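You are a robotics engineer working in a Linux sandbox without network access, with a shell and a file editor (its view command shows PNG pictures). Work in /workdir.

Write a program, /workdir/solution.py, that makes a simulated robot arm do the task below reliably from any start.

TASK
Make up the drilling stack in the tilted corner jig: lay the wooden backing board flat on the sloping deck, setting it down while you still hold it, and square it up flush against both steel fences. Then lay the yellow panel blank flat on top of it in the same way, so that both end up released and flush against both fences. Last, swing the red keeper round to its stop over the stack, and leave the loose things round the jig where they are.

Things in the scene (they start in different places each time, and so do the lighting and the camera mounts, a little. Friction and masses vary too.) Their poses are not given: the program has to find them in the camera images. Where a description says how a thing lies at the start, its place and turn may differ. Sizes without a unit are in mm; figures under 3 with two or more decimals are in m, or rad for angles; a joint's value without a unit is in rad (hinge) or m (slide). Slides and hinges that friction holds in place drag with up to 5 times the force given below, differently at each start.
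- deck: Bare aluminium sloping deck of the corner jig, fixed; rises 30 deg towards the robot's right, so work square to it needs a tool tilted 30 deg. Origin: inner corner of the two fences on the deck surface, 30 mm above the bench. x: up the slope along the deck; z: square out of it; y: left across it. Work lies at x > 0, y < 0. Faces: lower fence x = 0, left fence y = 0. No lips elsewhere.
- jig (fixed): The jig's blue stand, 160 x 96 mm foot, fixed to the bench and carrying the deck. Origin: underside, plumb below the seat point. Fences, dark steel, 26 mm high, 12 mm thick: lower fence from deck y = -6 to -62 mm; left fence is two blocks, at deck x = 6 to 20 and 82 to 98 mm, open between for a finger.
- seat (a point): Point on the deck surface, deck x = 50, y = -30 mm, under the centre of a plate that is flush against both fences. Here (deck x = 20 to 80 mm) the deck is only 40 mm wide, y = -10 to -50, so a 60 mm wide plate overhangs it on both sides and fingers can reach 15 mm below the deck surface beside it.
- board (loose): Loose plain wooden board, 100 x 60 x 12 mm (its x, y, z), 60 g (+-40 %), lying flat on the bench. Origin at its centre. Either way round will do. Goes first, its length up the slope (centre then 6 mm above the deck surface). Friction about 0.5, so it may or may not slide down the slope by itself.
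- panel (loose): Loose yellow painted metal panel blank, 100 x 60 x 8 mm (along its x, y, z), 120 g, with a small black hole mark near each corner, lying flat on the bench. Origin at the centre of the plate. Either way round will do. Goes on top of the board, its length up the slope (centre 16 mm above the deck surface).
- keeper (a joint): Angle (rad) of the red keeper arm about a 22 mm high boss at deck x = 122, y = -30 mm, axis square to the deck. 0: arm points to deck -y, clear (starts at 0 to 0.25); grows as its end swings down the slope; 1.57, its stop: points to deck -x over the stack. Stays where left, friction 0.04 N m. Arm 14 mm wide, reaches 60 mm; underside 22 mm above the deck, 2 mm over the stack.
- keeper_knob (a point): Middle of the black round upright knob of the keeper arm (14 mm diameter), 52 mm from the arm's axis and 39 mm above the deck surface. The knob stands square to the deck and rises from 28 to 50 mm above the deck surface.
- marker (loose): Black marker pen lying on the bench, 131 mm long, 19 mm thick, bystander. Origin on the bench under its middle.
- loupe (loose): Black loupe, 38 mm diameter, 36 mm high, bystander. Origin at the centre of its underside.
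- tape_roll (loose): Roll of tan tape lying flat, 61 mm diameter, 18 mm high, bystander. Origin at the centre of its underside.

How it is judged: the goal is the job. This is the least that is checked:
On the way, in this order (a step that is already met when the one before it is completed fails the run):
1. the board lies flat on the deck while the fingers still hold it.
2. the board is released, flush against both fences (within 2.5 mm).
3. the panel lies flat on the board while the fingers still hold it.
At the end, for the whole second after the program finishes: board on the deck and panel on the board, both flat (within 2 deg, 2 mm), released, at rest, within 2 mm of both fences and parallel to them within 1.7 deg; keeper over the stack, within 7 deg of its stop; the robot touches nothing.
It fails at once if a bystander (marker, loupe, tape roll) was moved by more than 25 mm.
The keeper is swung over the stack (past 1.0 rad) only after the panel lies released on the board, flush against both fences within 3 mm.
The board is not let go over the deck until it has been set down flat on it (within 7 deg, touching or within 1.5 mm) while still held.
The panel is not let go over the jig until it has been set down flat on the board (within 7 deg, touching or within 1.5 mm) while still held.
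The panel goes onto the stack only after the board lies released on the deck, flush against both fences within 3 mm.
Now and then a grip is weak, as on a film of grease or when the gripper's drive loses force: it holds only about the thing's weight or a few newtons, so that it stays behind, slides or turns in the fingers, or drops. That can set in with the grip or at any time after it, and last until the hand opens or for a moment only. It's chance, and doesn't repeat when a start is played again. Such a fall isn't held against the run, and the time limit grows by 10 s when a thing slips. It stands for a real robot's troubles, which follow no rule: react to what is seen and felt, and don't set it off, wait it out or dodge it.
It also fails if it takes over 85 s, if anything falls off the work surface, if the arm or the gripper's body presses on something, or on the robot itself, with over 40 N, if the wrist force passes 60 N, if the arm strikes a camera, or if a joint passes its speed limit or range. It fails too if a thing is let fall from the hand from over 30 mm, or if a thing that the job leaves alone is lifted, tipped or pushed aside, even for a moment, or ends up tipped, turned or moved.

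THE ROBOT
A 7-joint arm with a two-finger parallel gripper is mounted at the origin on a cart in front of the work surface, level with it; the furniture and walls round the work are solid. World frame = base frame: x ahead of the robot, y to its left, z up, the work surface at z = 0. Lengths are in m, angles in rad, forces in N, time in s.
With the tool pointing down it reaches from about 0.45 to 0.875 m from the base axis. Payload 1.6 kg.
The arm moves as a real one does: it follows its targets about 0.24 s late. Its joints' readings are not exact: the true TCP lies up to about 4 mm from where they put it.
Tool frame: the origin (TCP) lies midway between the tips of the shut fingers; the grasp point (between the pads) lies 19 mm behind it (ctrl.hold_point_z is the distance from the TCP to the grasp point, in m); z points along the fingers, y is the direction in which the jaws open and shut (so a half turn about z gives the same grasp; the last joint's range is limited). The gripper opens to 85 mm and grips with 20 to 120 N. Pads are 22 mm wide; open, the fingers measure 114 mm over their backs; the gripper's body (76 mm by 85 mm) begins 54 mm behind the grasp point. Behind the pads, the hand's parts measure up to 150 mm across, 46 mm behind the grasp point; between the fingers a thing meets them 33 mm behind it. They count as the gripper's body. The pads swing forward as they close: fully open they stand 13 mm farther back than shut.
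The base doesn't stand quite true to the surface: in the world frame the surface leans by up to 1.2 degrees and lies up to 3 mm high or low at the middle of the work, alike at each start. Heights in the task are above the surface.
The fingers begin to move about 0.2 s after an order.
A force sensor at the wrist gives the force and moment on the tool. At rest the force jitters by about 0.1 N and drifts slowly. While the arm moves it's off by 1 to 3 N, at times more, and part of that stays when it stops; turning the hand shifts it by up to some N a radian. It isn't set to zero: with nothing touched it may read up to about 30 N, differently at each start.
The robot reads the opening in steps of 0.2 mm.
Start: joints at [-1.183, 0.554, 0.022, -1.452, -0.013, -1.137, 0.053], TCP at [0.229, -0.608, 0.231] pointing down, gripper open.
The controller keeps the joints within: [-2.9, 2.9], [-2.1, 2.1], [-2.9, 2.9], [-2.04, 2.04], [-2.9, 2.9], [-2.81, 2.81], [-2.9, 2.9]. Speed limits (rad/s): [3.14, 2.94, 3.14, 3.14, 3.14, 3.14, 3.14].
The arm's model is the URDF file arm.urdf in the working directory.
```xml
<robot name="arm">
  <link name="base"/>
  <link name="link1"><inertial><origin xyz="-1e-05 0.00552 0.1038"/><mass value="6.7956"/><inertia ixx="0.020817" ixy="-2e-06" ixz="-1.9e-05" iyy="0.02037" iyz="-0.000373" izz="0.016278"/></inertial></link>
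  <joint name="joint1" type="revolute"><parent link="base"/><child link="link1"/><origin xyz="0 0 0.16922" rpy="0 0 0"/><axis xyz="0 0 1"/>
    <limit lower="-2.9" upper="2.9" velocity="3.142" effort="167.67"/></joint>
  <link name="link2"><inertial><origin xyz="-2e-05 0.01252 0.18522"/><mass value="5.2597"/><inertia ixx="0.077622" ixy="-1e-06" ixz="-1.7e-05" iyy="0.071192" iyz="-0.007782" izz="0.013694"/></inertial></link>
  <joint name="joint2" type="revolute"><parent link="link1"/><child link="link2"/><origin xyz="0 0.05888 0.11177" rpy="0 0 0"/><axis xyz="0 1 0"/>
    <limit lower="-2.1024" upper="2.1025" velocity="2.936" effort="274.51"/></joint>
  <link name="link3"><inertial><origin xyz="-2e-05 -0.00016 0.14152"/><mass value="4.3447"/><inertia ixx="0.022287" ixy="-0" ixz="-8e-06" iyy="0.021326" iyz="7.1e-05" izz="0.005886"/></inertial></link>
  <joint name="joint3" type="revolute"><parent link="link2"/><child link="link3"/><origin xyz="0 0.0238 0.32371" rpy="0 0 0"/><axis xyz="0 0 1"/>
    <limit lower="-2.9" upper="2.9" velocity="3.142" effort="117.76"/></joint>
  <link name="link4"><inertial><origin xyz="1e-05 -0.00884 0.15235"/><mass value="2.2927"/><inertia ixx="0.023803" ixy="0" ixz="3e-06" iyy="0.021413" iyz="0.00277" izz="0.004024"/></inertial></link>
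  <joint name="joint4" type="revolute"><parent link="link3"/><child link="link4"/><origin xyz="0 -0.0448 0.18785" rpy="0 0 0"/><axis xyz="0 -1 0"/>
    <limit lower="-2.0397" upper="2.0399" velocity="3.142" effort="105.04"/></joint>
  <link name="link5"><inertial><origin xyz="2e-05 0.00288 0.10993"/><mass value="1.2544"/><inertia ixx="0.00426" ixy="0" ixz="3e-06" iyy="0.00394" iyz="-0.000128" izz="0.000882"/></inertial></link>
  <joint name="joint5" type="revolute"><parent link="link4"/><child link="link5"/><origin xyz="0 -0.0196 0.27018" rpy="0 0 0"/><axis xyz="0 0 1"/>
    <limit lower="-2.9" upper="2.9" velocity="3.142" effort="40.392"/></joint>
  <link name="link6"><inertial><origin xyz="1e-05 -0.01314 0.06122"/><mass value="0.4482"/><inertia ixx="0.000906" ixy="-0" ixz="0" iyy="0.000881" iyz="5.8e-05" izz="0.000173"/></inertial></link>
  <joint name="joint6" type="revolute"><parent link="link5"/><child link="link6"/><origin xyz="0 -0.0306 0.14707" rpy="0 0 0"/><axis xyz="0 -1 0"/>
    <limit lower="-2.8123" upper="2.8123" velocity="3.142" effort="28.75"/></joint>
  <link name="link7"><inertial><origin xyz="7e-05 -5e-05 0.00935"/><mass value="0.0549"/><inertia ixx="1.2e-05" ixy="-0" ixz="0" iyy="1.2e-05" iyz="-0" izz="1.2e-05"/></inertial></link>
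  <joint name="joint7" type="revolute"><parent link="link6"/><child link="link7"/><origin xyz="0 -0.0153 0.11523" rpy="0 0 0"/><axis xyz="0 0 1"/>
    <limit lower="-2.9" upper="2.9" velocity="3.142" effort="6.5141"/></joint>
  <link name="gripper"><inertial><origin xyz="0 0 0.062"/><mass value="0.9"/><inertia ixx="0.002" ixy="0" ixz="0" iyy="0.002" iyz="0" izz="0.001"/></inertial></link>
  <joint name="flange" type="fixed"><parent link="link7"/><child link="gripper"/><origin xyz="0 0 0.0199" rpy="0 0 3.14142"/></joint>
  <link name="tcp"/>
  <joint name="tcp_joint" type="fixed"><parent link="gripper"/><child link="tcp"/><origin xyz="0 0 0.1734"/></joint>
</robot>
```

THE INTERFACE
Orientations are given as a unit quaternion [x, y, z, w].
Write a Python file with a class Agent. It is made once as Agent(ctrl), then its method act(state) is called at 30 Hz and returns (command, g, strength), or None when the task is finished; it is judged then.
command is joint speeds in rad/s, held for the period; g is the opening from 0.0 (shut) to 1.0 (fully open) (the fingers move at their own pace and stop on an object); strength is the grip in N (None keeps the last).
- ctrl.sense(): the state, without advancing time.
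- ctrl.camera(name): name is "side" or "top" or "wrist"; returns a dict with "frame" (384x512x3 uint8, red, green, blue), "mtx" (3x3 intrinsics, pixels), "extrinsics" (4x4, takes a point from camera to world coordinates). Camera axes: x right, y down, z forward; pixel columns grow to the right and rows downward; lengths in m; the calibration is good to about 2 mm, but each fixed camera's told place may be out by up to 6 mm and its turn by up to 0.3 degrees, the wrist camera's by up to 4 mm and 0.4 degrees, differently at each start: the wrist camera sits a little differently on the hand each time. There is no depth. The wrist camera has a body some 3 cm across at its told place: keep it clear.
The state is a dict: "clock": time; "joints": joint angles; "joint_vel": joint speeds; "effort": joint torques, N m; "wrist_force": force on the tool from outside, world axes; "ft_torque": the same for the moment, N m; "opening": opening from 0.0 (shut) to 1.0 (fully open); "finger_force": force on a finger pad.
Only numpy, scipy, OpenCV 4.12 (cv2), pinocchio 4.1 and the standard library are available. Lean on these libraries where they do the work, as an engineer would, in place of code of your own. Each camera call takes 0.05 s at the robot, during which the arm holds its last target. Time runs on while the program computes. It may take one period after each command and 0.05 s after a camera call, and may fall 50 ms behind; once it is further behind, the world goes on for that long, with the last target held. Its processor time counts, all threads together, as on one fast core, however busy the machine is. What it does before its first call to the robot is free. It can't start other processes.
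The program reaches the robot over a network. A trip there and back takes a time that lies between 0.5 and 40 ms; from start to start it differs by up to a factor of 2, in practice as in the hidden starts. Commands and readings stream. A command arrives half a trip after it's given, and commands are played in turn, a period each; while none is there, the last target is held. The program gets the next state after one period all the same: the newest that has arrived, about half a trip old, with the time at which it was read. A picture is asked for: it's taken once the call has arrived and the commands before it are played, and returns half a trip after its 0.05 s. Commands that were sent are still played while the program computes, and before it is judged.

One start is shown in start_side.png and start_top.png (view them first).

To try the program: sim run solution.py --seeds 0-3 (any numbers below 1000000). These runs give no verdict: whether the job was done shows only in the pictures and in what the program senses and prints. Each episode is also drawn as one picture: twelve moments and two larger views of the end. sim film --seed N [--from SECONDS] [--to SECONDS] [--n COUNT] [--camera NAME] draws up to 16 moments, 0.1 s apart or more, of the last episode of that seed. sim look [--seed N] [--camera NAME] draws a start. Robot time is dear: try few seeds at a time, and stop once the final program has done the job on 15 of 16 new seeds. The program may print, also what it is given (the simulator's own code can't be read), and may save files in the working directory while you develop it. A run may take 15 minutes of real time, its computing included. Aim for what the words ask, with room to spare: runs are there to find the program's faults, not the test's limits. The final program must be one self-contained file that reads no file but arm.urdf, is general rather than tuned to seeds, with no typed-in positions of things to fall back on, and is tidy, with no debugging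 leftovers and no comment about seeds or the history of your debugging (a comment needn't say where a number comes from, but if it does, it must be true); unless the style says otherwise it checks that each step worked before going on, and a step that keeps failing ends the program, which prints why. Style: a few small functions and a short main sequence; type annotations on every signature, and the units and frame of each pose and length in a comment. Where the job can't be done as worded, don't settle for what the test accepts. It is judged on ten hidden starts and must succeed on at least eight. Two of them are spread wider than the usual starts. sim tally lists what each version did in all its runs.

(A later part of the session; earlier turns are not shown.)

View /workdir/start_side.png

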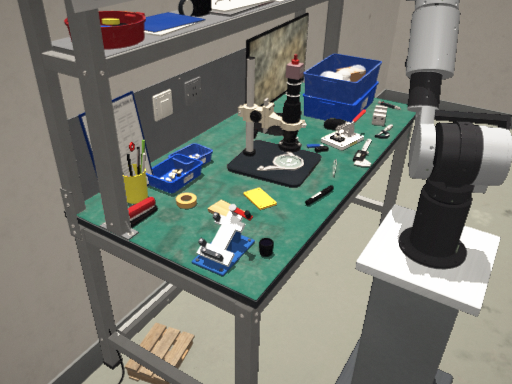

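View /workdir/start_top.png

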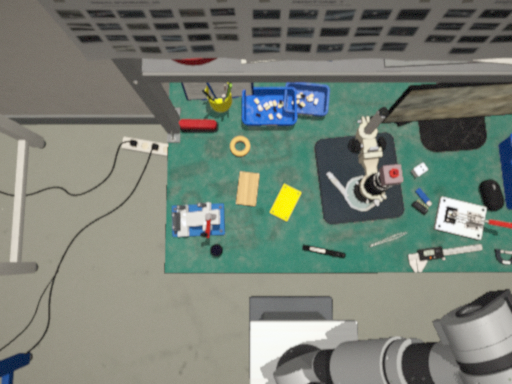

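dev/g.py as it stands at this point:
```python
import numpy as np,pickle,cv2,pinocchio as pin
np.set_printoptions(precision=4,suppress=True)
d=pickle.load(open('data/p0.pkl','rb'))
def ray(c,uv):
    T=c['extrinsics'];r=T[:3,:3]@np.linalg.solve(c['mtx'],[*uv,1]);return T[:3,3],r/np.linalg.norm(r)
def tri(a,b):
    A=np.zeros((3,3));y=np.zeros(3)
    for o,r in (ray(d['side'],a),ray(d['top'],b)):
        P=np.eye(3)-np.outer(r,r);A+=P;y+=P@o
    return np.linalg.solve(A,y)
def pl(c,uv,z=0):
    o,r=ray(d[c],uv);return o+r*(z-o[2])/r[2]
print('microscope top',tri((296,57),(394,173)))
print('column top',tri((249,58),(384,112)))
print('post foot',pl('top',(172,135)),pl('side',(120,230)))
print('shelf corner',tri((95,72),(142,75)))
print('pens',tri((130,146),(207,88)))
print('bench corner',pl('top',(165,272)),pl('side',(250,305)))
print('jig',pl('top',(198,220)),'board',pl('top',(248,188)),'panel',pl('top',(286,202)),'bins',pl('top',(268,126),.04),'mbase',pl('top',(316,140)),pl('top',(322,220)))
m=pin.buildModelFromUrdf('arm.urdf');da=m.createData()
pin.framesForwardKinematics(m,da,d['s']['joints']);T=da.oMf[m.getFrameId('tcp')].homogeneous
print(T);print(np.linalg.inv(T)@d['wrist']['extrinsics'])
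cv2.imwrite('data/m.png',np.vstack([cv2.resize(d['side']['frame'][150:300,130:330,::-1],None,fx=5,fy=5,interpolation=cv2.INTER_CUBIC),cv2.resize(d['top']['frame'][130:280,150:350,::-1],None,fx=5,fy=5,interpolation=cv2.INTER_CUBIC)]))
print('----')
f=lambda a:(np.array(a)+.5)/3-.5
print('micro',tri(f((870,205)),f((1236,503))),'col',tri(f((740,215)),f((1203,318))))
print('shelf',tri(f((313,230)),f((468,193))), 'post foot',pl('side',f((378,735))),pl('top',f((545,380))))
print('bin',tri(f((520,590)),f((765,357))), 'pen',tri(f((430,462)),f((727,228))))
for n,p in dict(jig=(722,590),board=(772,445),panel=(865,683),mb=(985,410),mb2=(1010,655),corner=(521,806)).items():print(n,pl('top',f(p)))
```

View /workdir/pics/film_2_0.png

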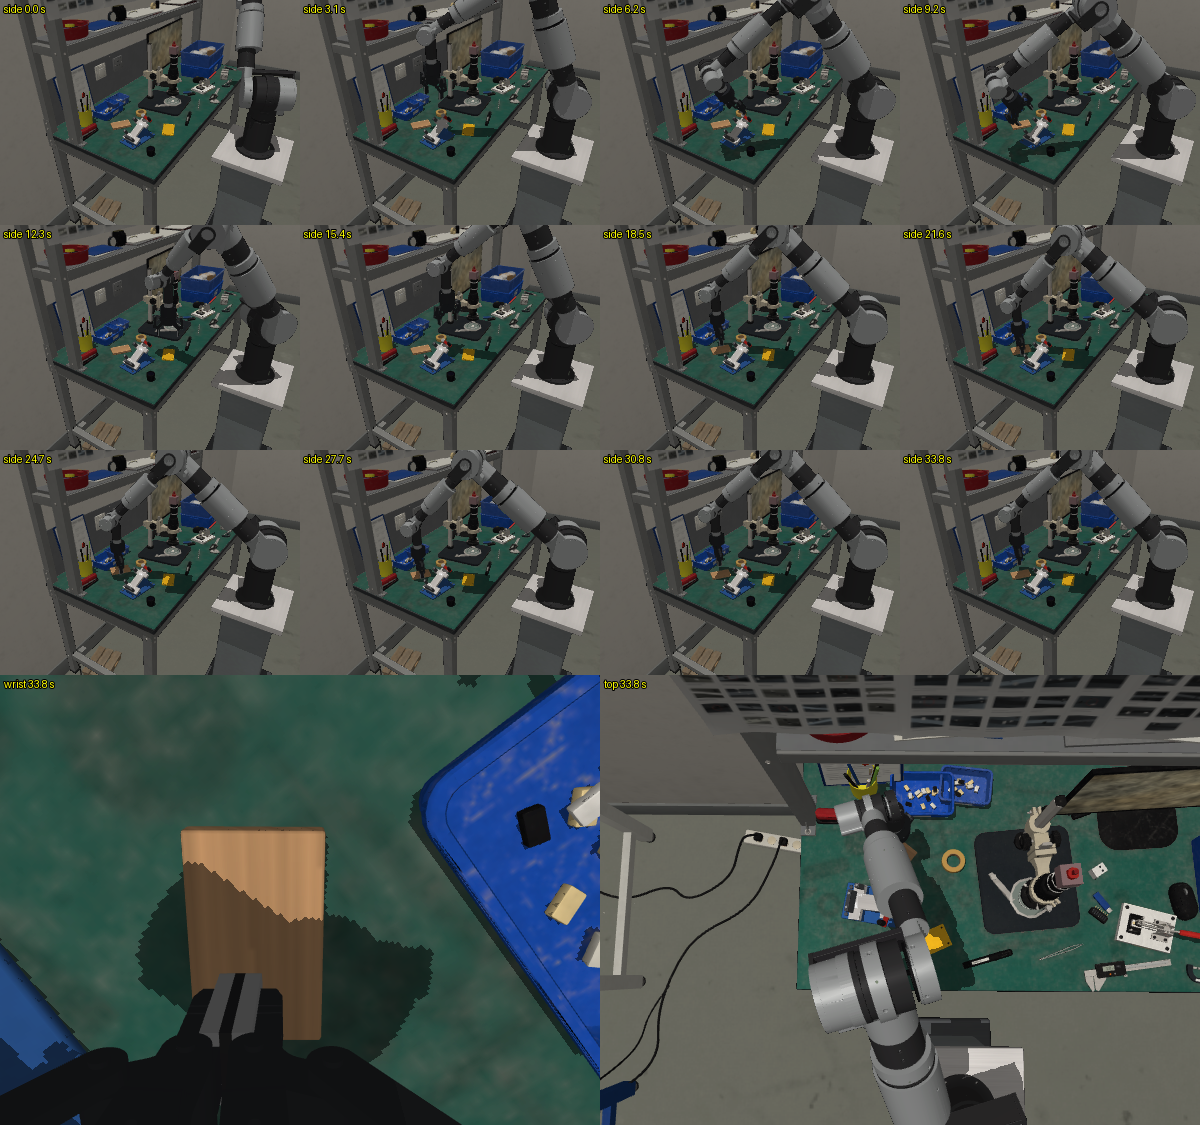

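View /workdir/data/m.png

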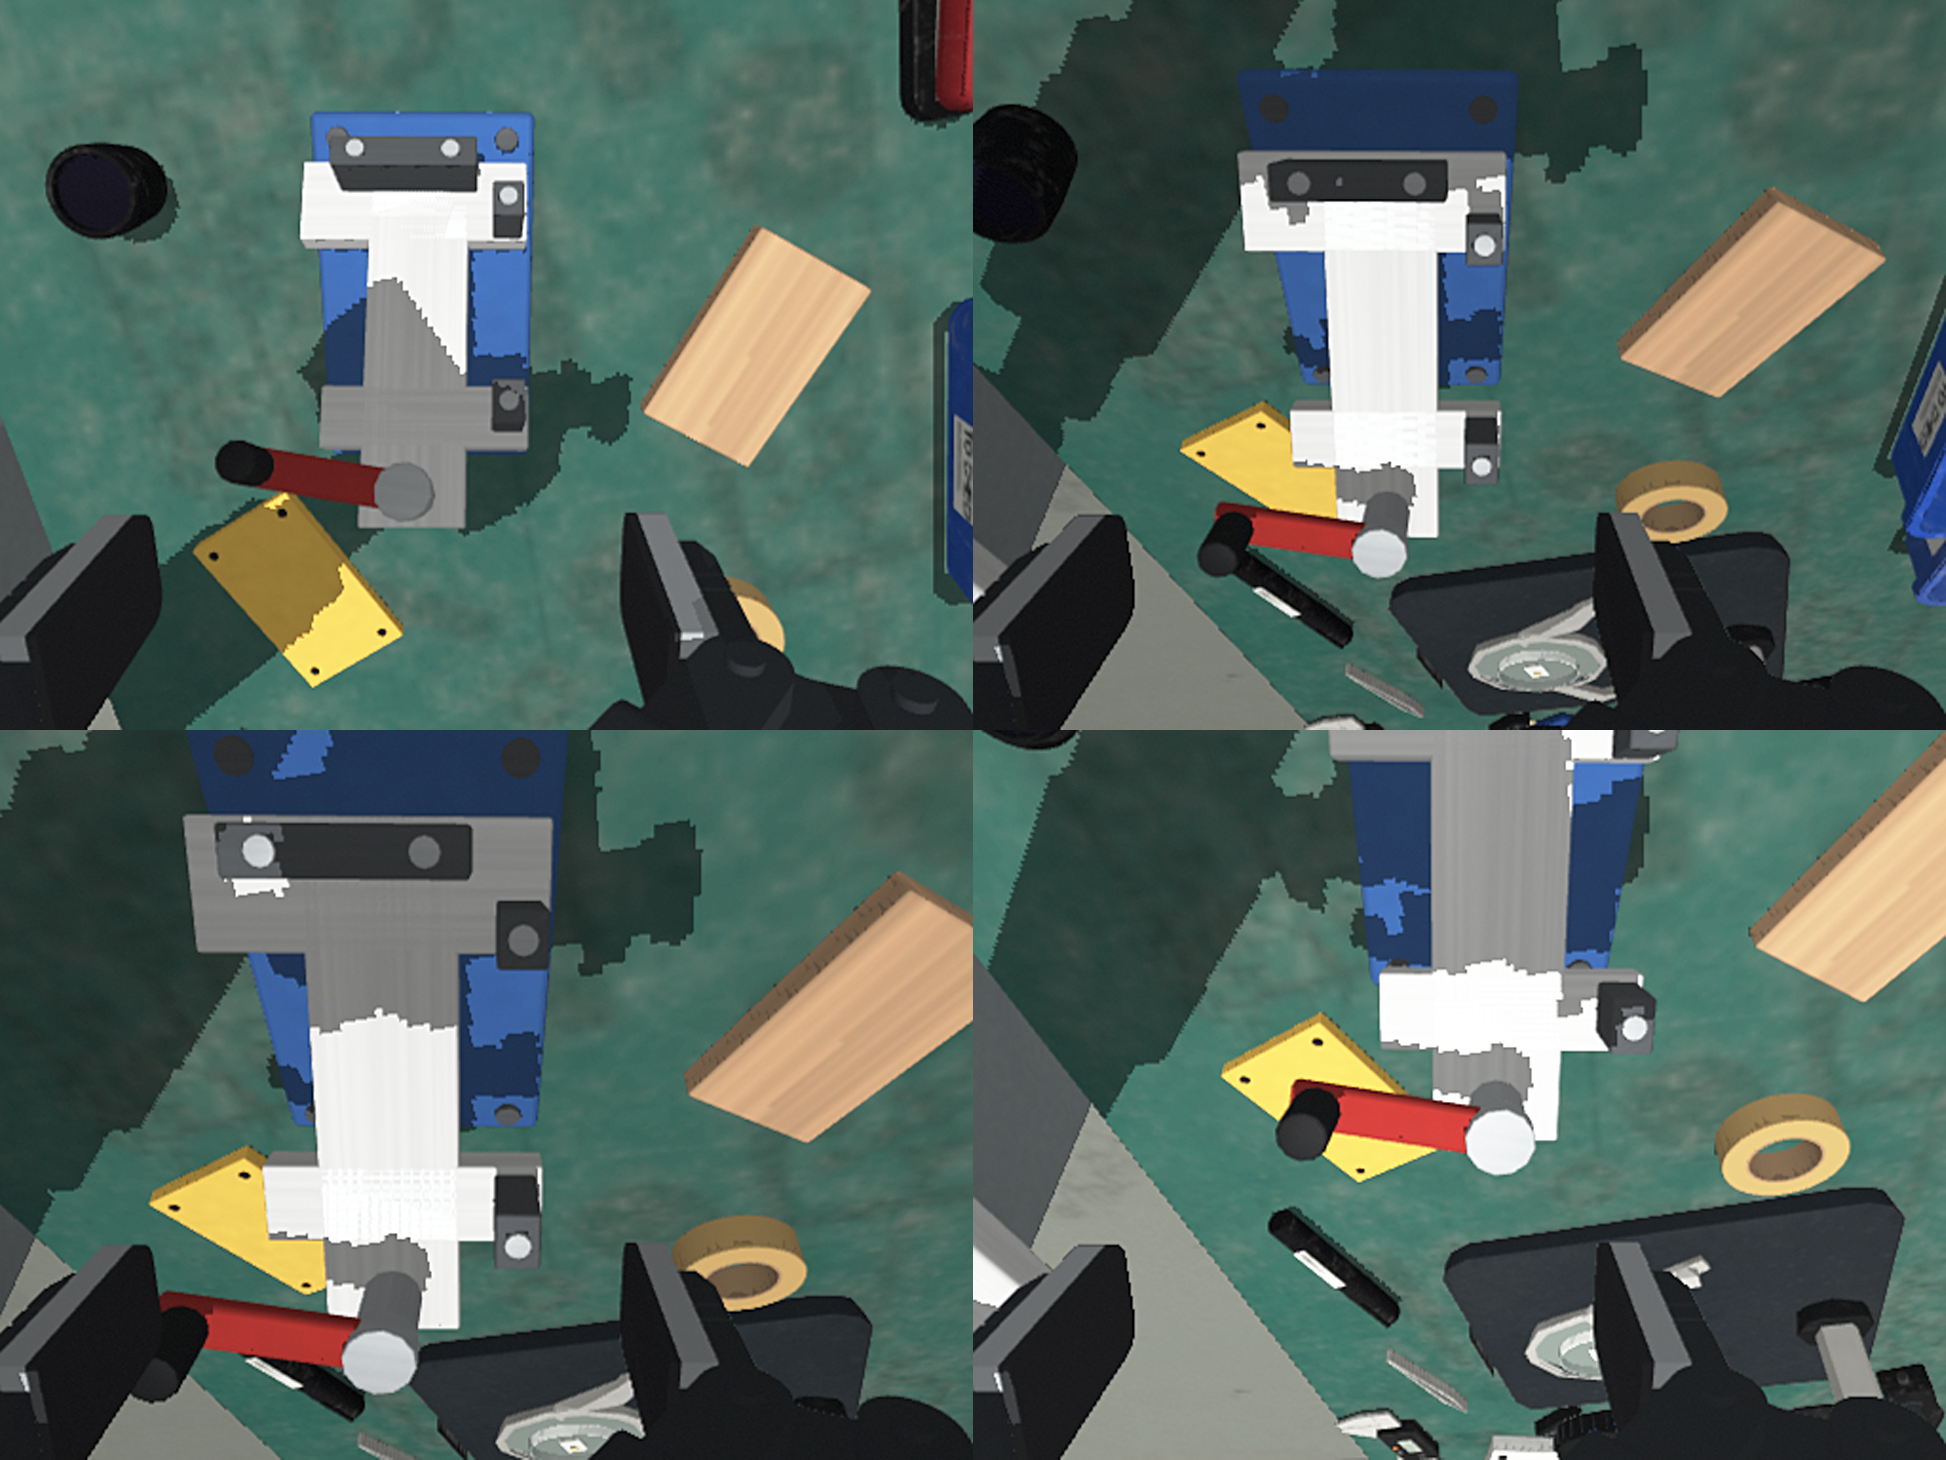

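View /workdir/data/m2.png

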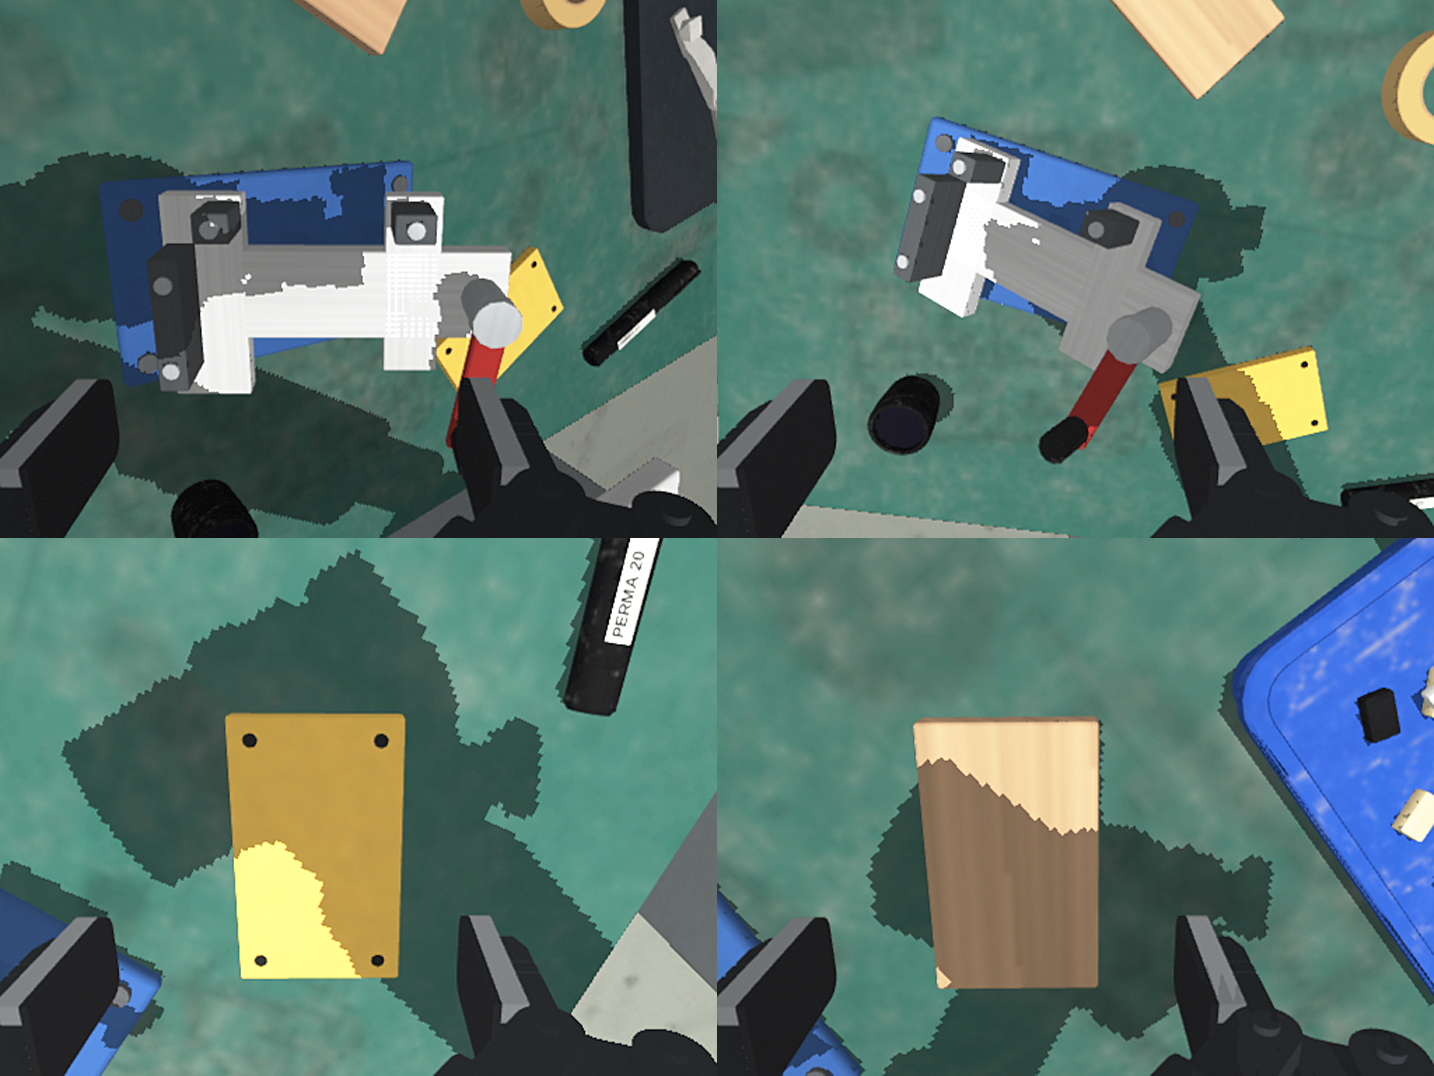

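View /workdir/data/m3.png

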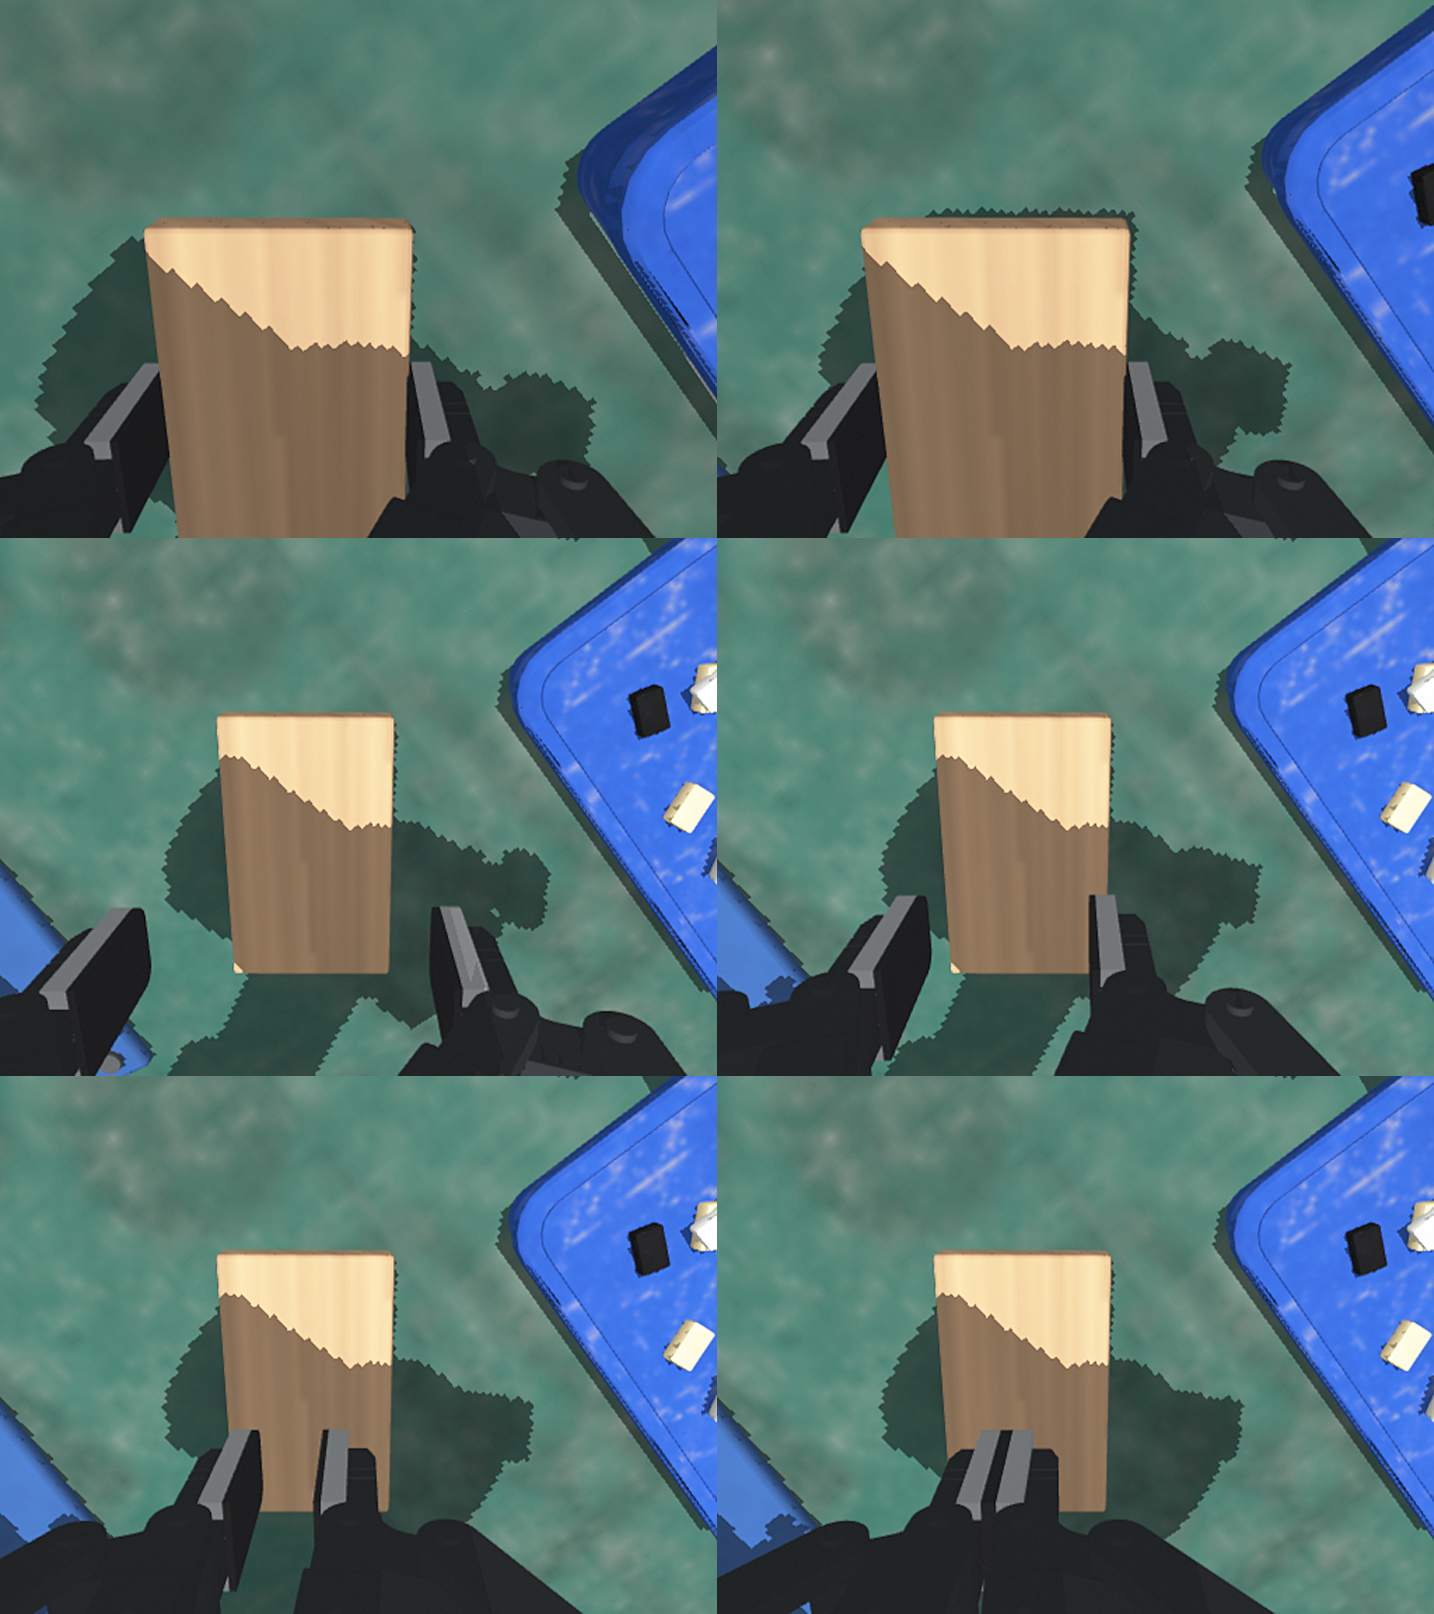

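```bash
cd /workdir; cat > dev/v.py <<'E'
exec(open('dev/lib.py').read())
from scipy.optimize import least_squares
import itertools
log,p=pickle.load(open('data/p1_517.pkl','rb'))
def proj(c,X):
    Y=(X-c['extrinsics'][:3,3])@c['extrinsics'][:3,:3]@c['mtx'].T;return Y[:,:2]/Y[:,2:]
ap=lambda T,X:X@T[:3,:3].T+T[:3,3]
for n in p:
    if 'st' in p[n]:print(n,(np.linalg.inv(fk(p[n]['st']['joints']))@p[n]['extrinsics'])[:3,3]*1e3)
# hand-picked deck-surface points in j1/j2 for a first pose
def px(a,ox,oy):return (np.array(a,float)-[ox,oy]+.5)/1.9-.5
X=np.array([[20,-50,0],[20,-10,0],[80,-50,0],[80,-10,0],[-12,-62,26],[-12,-6,26],[0,-6,26],[98,0,26],[98,12,26],[20,12,26]])*1e-3
U=px([[305,953],[459,954],[319,1166],[457,1166],[216,822],[472,825],[471,878],[495,1267],[540,1267],[550,969]],0,730)
ok,r,t=cv2.solvePnP(X,U,p['j2']['mtx'],None,flags=cv2.SOLVEPNP_SQPNP)
T=p['j2']['extrinsics']@pose(t.ravel(),r.ravel());print(T,proj(p['j2'],ap(T,X))-U)
np.save('data/T.npy',T)
ims=[]
for n in('j1','j2','j4'):
    c=p[n];P=c['mtx']@(np.linalg.inv(c['extrinsics'])@T)[:3];s=.0002
    H=P@np.array([[0,s,-.03],[s,0,-.095],[0,0,0],[0,0,1]])
    im=cv2.warpPerspective(c['frame'][:,:,::-1],H,(620,900),flags=cv2.INTER_CUBIC|cv2.WARP_INVERSE_MAP).copy()
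    for x in range(-20,150,10):cv2.line(im,(0,(x+30)*5),(620,(x+30)*5),(0,0,255),1);cv2.putText(im,str(x),(0,(x+30)*5),0,.4,(0,255,255))
    for y in range(-90,30,10):cv2.line(im,((y+95)*5,0),((y+95)*5,900),(0,0,255),1);cv2.putText(im,str(y),((y+95)*5,12),0,.4,(0,255,255))
    ims.append(im)
cv2.imwrite('data/m.png',np.hstack(ims))
E
python3 dev/v.py; for s in $(seq 13 40); do p=$(sim look --seed $s --camera top | awk '{print $2}'); mv $p data/top_$s.png; done
python3 -c "
import cv2,numpy as np
ims=[cv2.imread(f'data/top_{s}.png')[70:290,140:400] for s in range(13,41)]
cv2.imwrite('data/m2.png',np.vstack([np.hstack(ims[i*7:i*7+7]) for i in range(4)]))"
```

View /workdir/data/m.png

View /workdir/data/m2.png

```text
j0 [  75.9081   19.8388 -142.3576]
j1 [  75.6613   19.8908 -142.5006]
j2 [  76.0061   19.8634 -142.3098]
j3 [  76.0757   19.9315 -142.0101]
j4 [  75.9518   19.9122 -142.2027]
j5 [  75.9877   19.7014 -141.9668]
panel [  75.9523   19.8674 -142.2831]
board [  75.9618   19.8788 -142.3105]
grip [  75.9477   19.8685 -142.1929]
held [  75.9277   19.8494 -142.0595]
g0.85 [  75.9489   19.8576 -142.1766]
g0.5 [  75.9486   19.8677 -142.1941]
g0.2 [  75.9427   19.8704 -142.1884]
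g0 [  75.9466   19.8674 -142.1886]
[[-0.1499  0.9836  0.1     0.5453]
 [-0.8479 -0.1799  0.4986  0.2591]
 [ 0.5085 -0.01    0.861   0.0338]
 [ 0.      0.      0.      1.    ]] [[ 0.1324  0.253 ]
 [-0.848   0.1493]
 [-0.4725 -0.3622]
 [ 0.7885 -0.339 ]
 [ 0.3489 -0.2905]
 [-0.0972 -0.7474]
 [ 0.4292  0.9129]
 [-0.1146  0.2528]
 [ 0.3377  0.2024]
 [-0.4805 -0.0067]]
```

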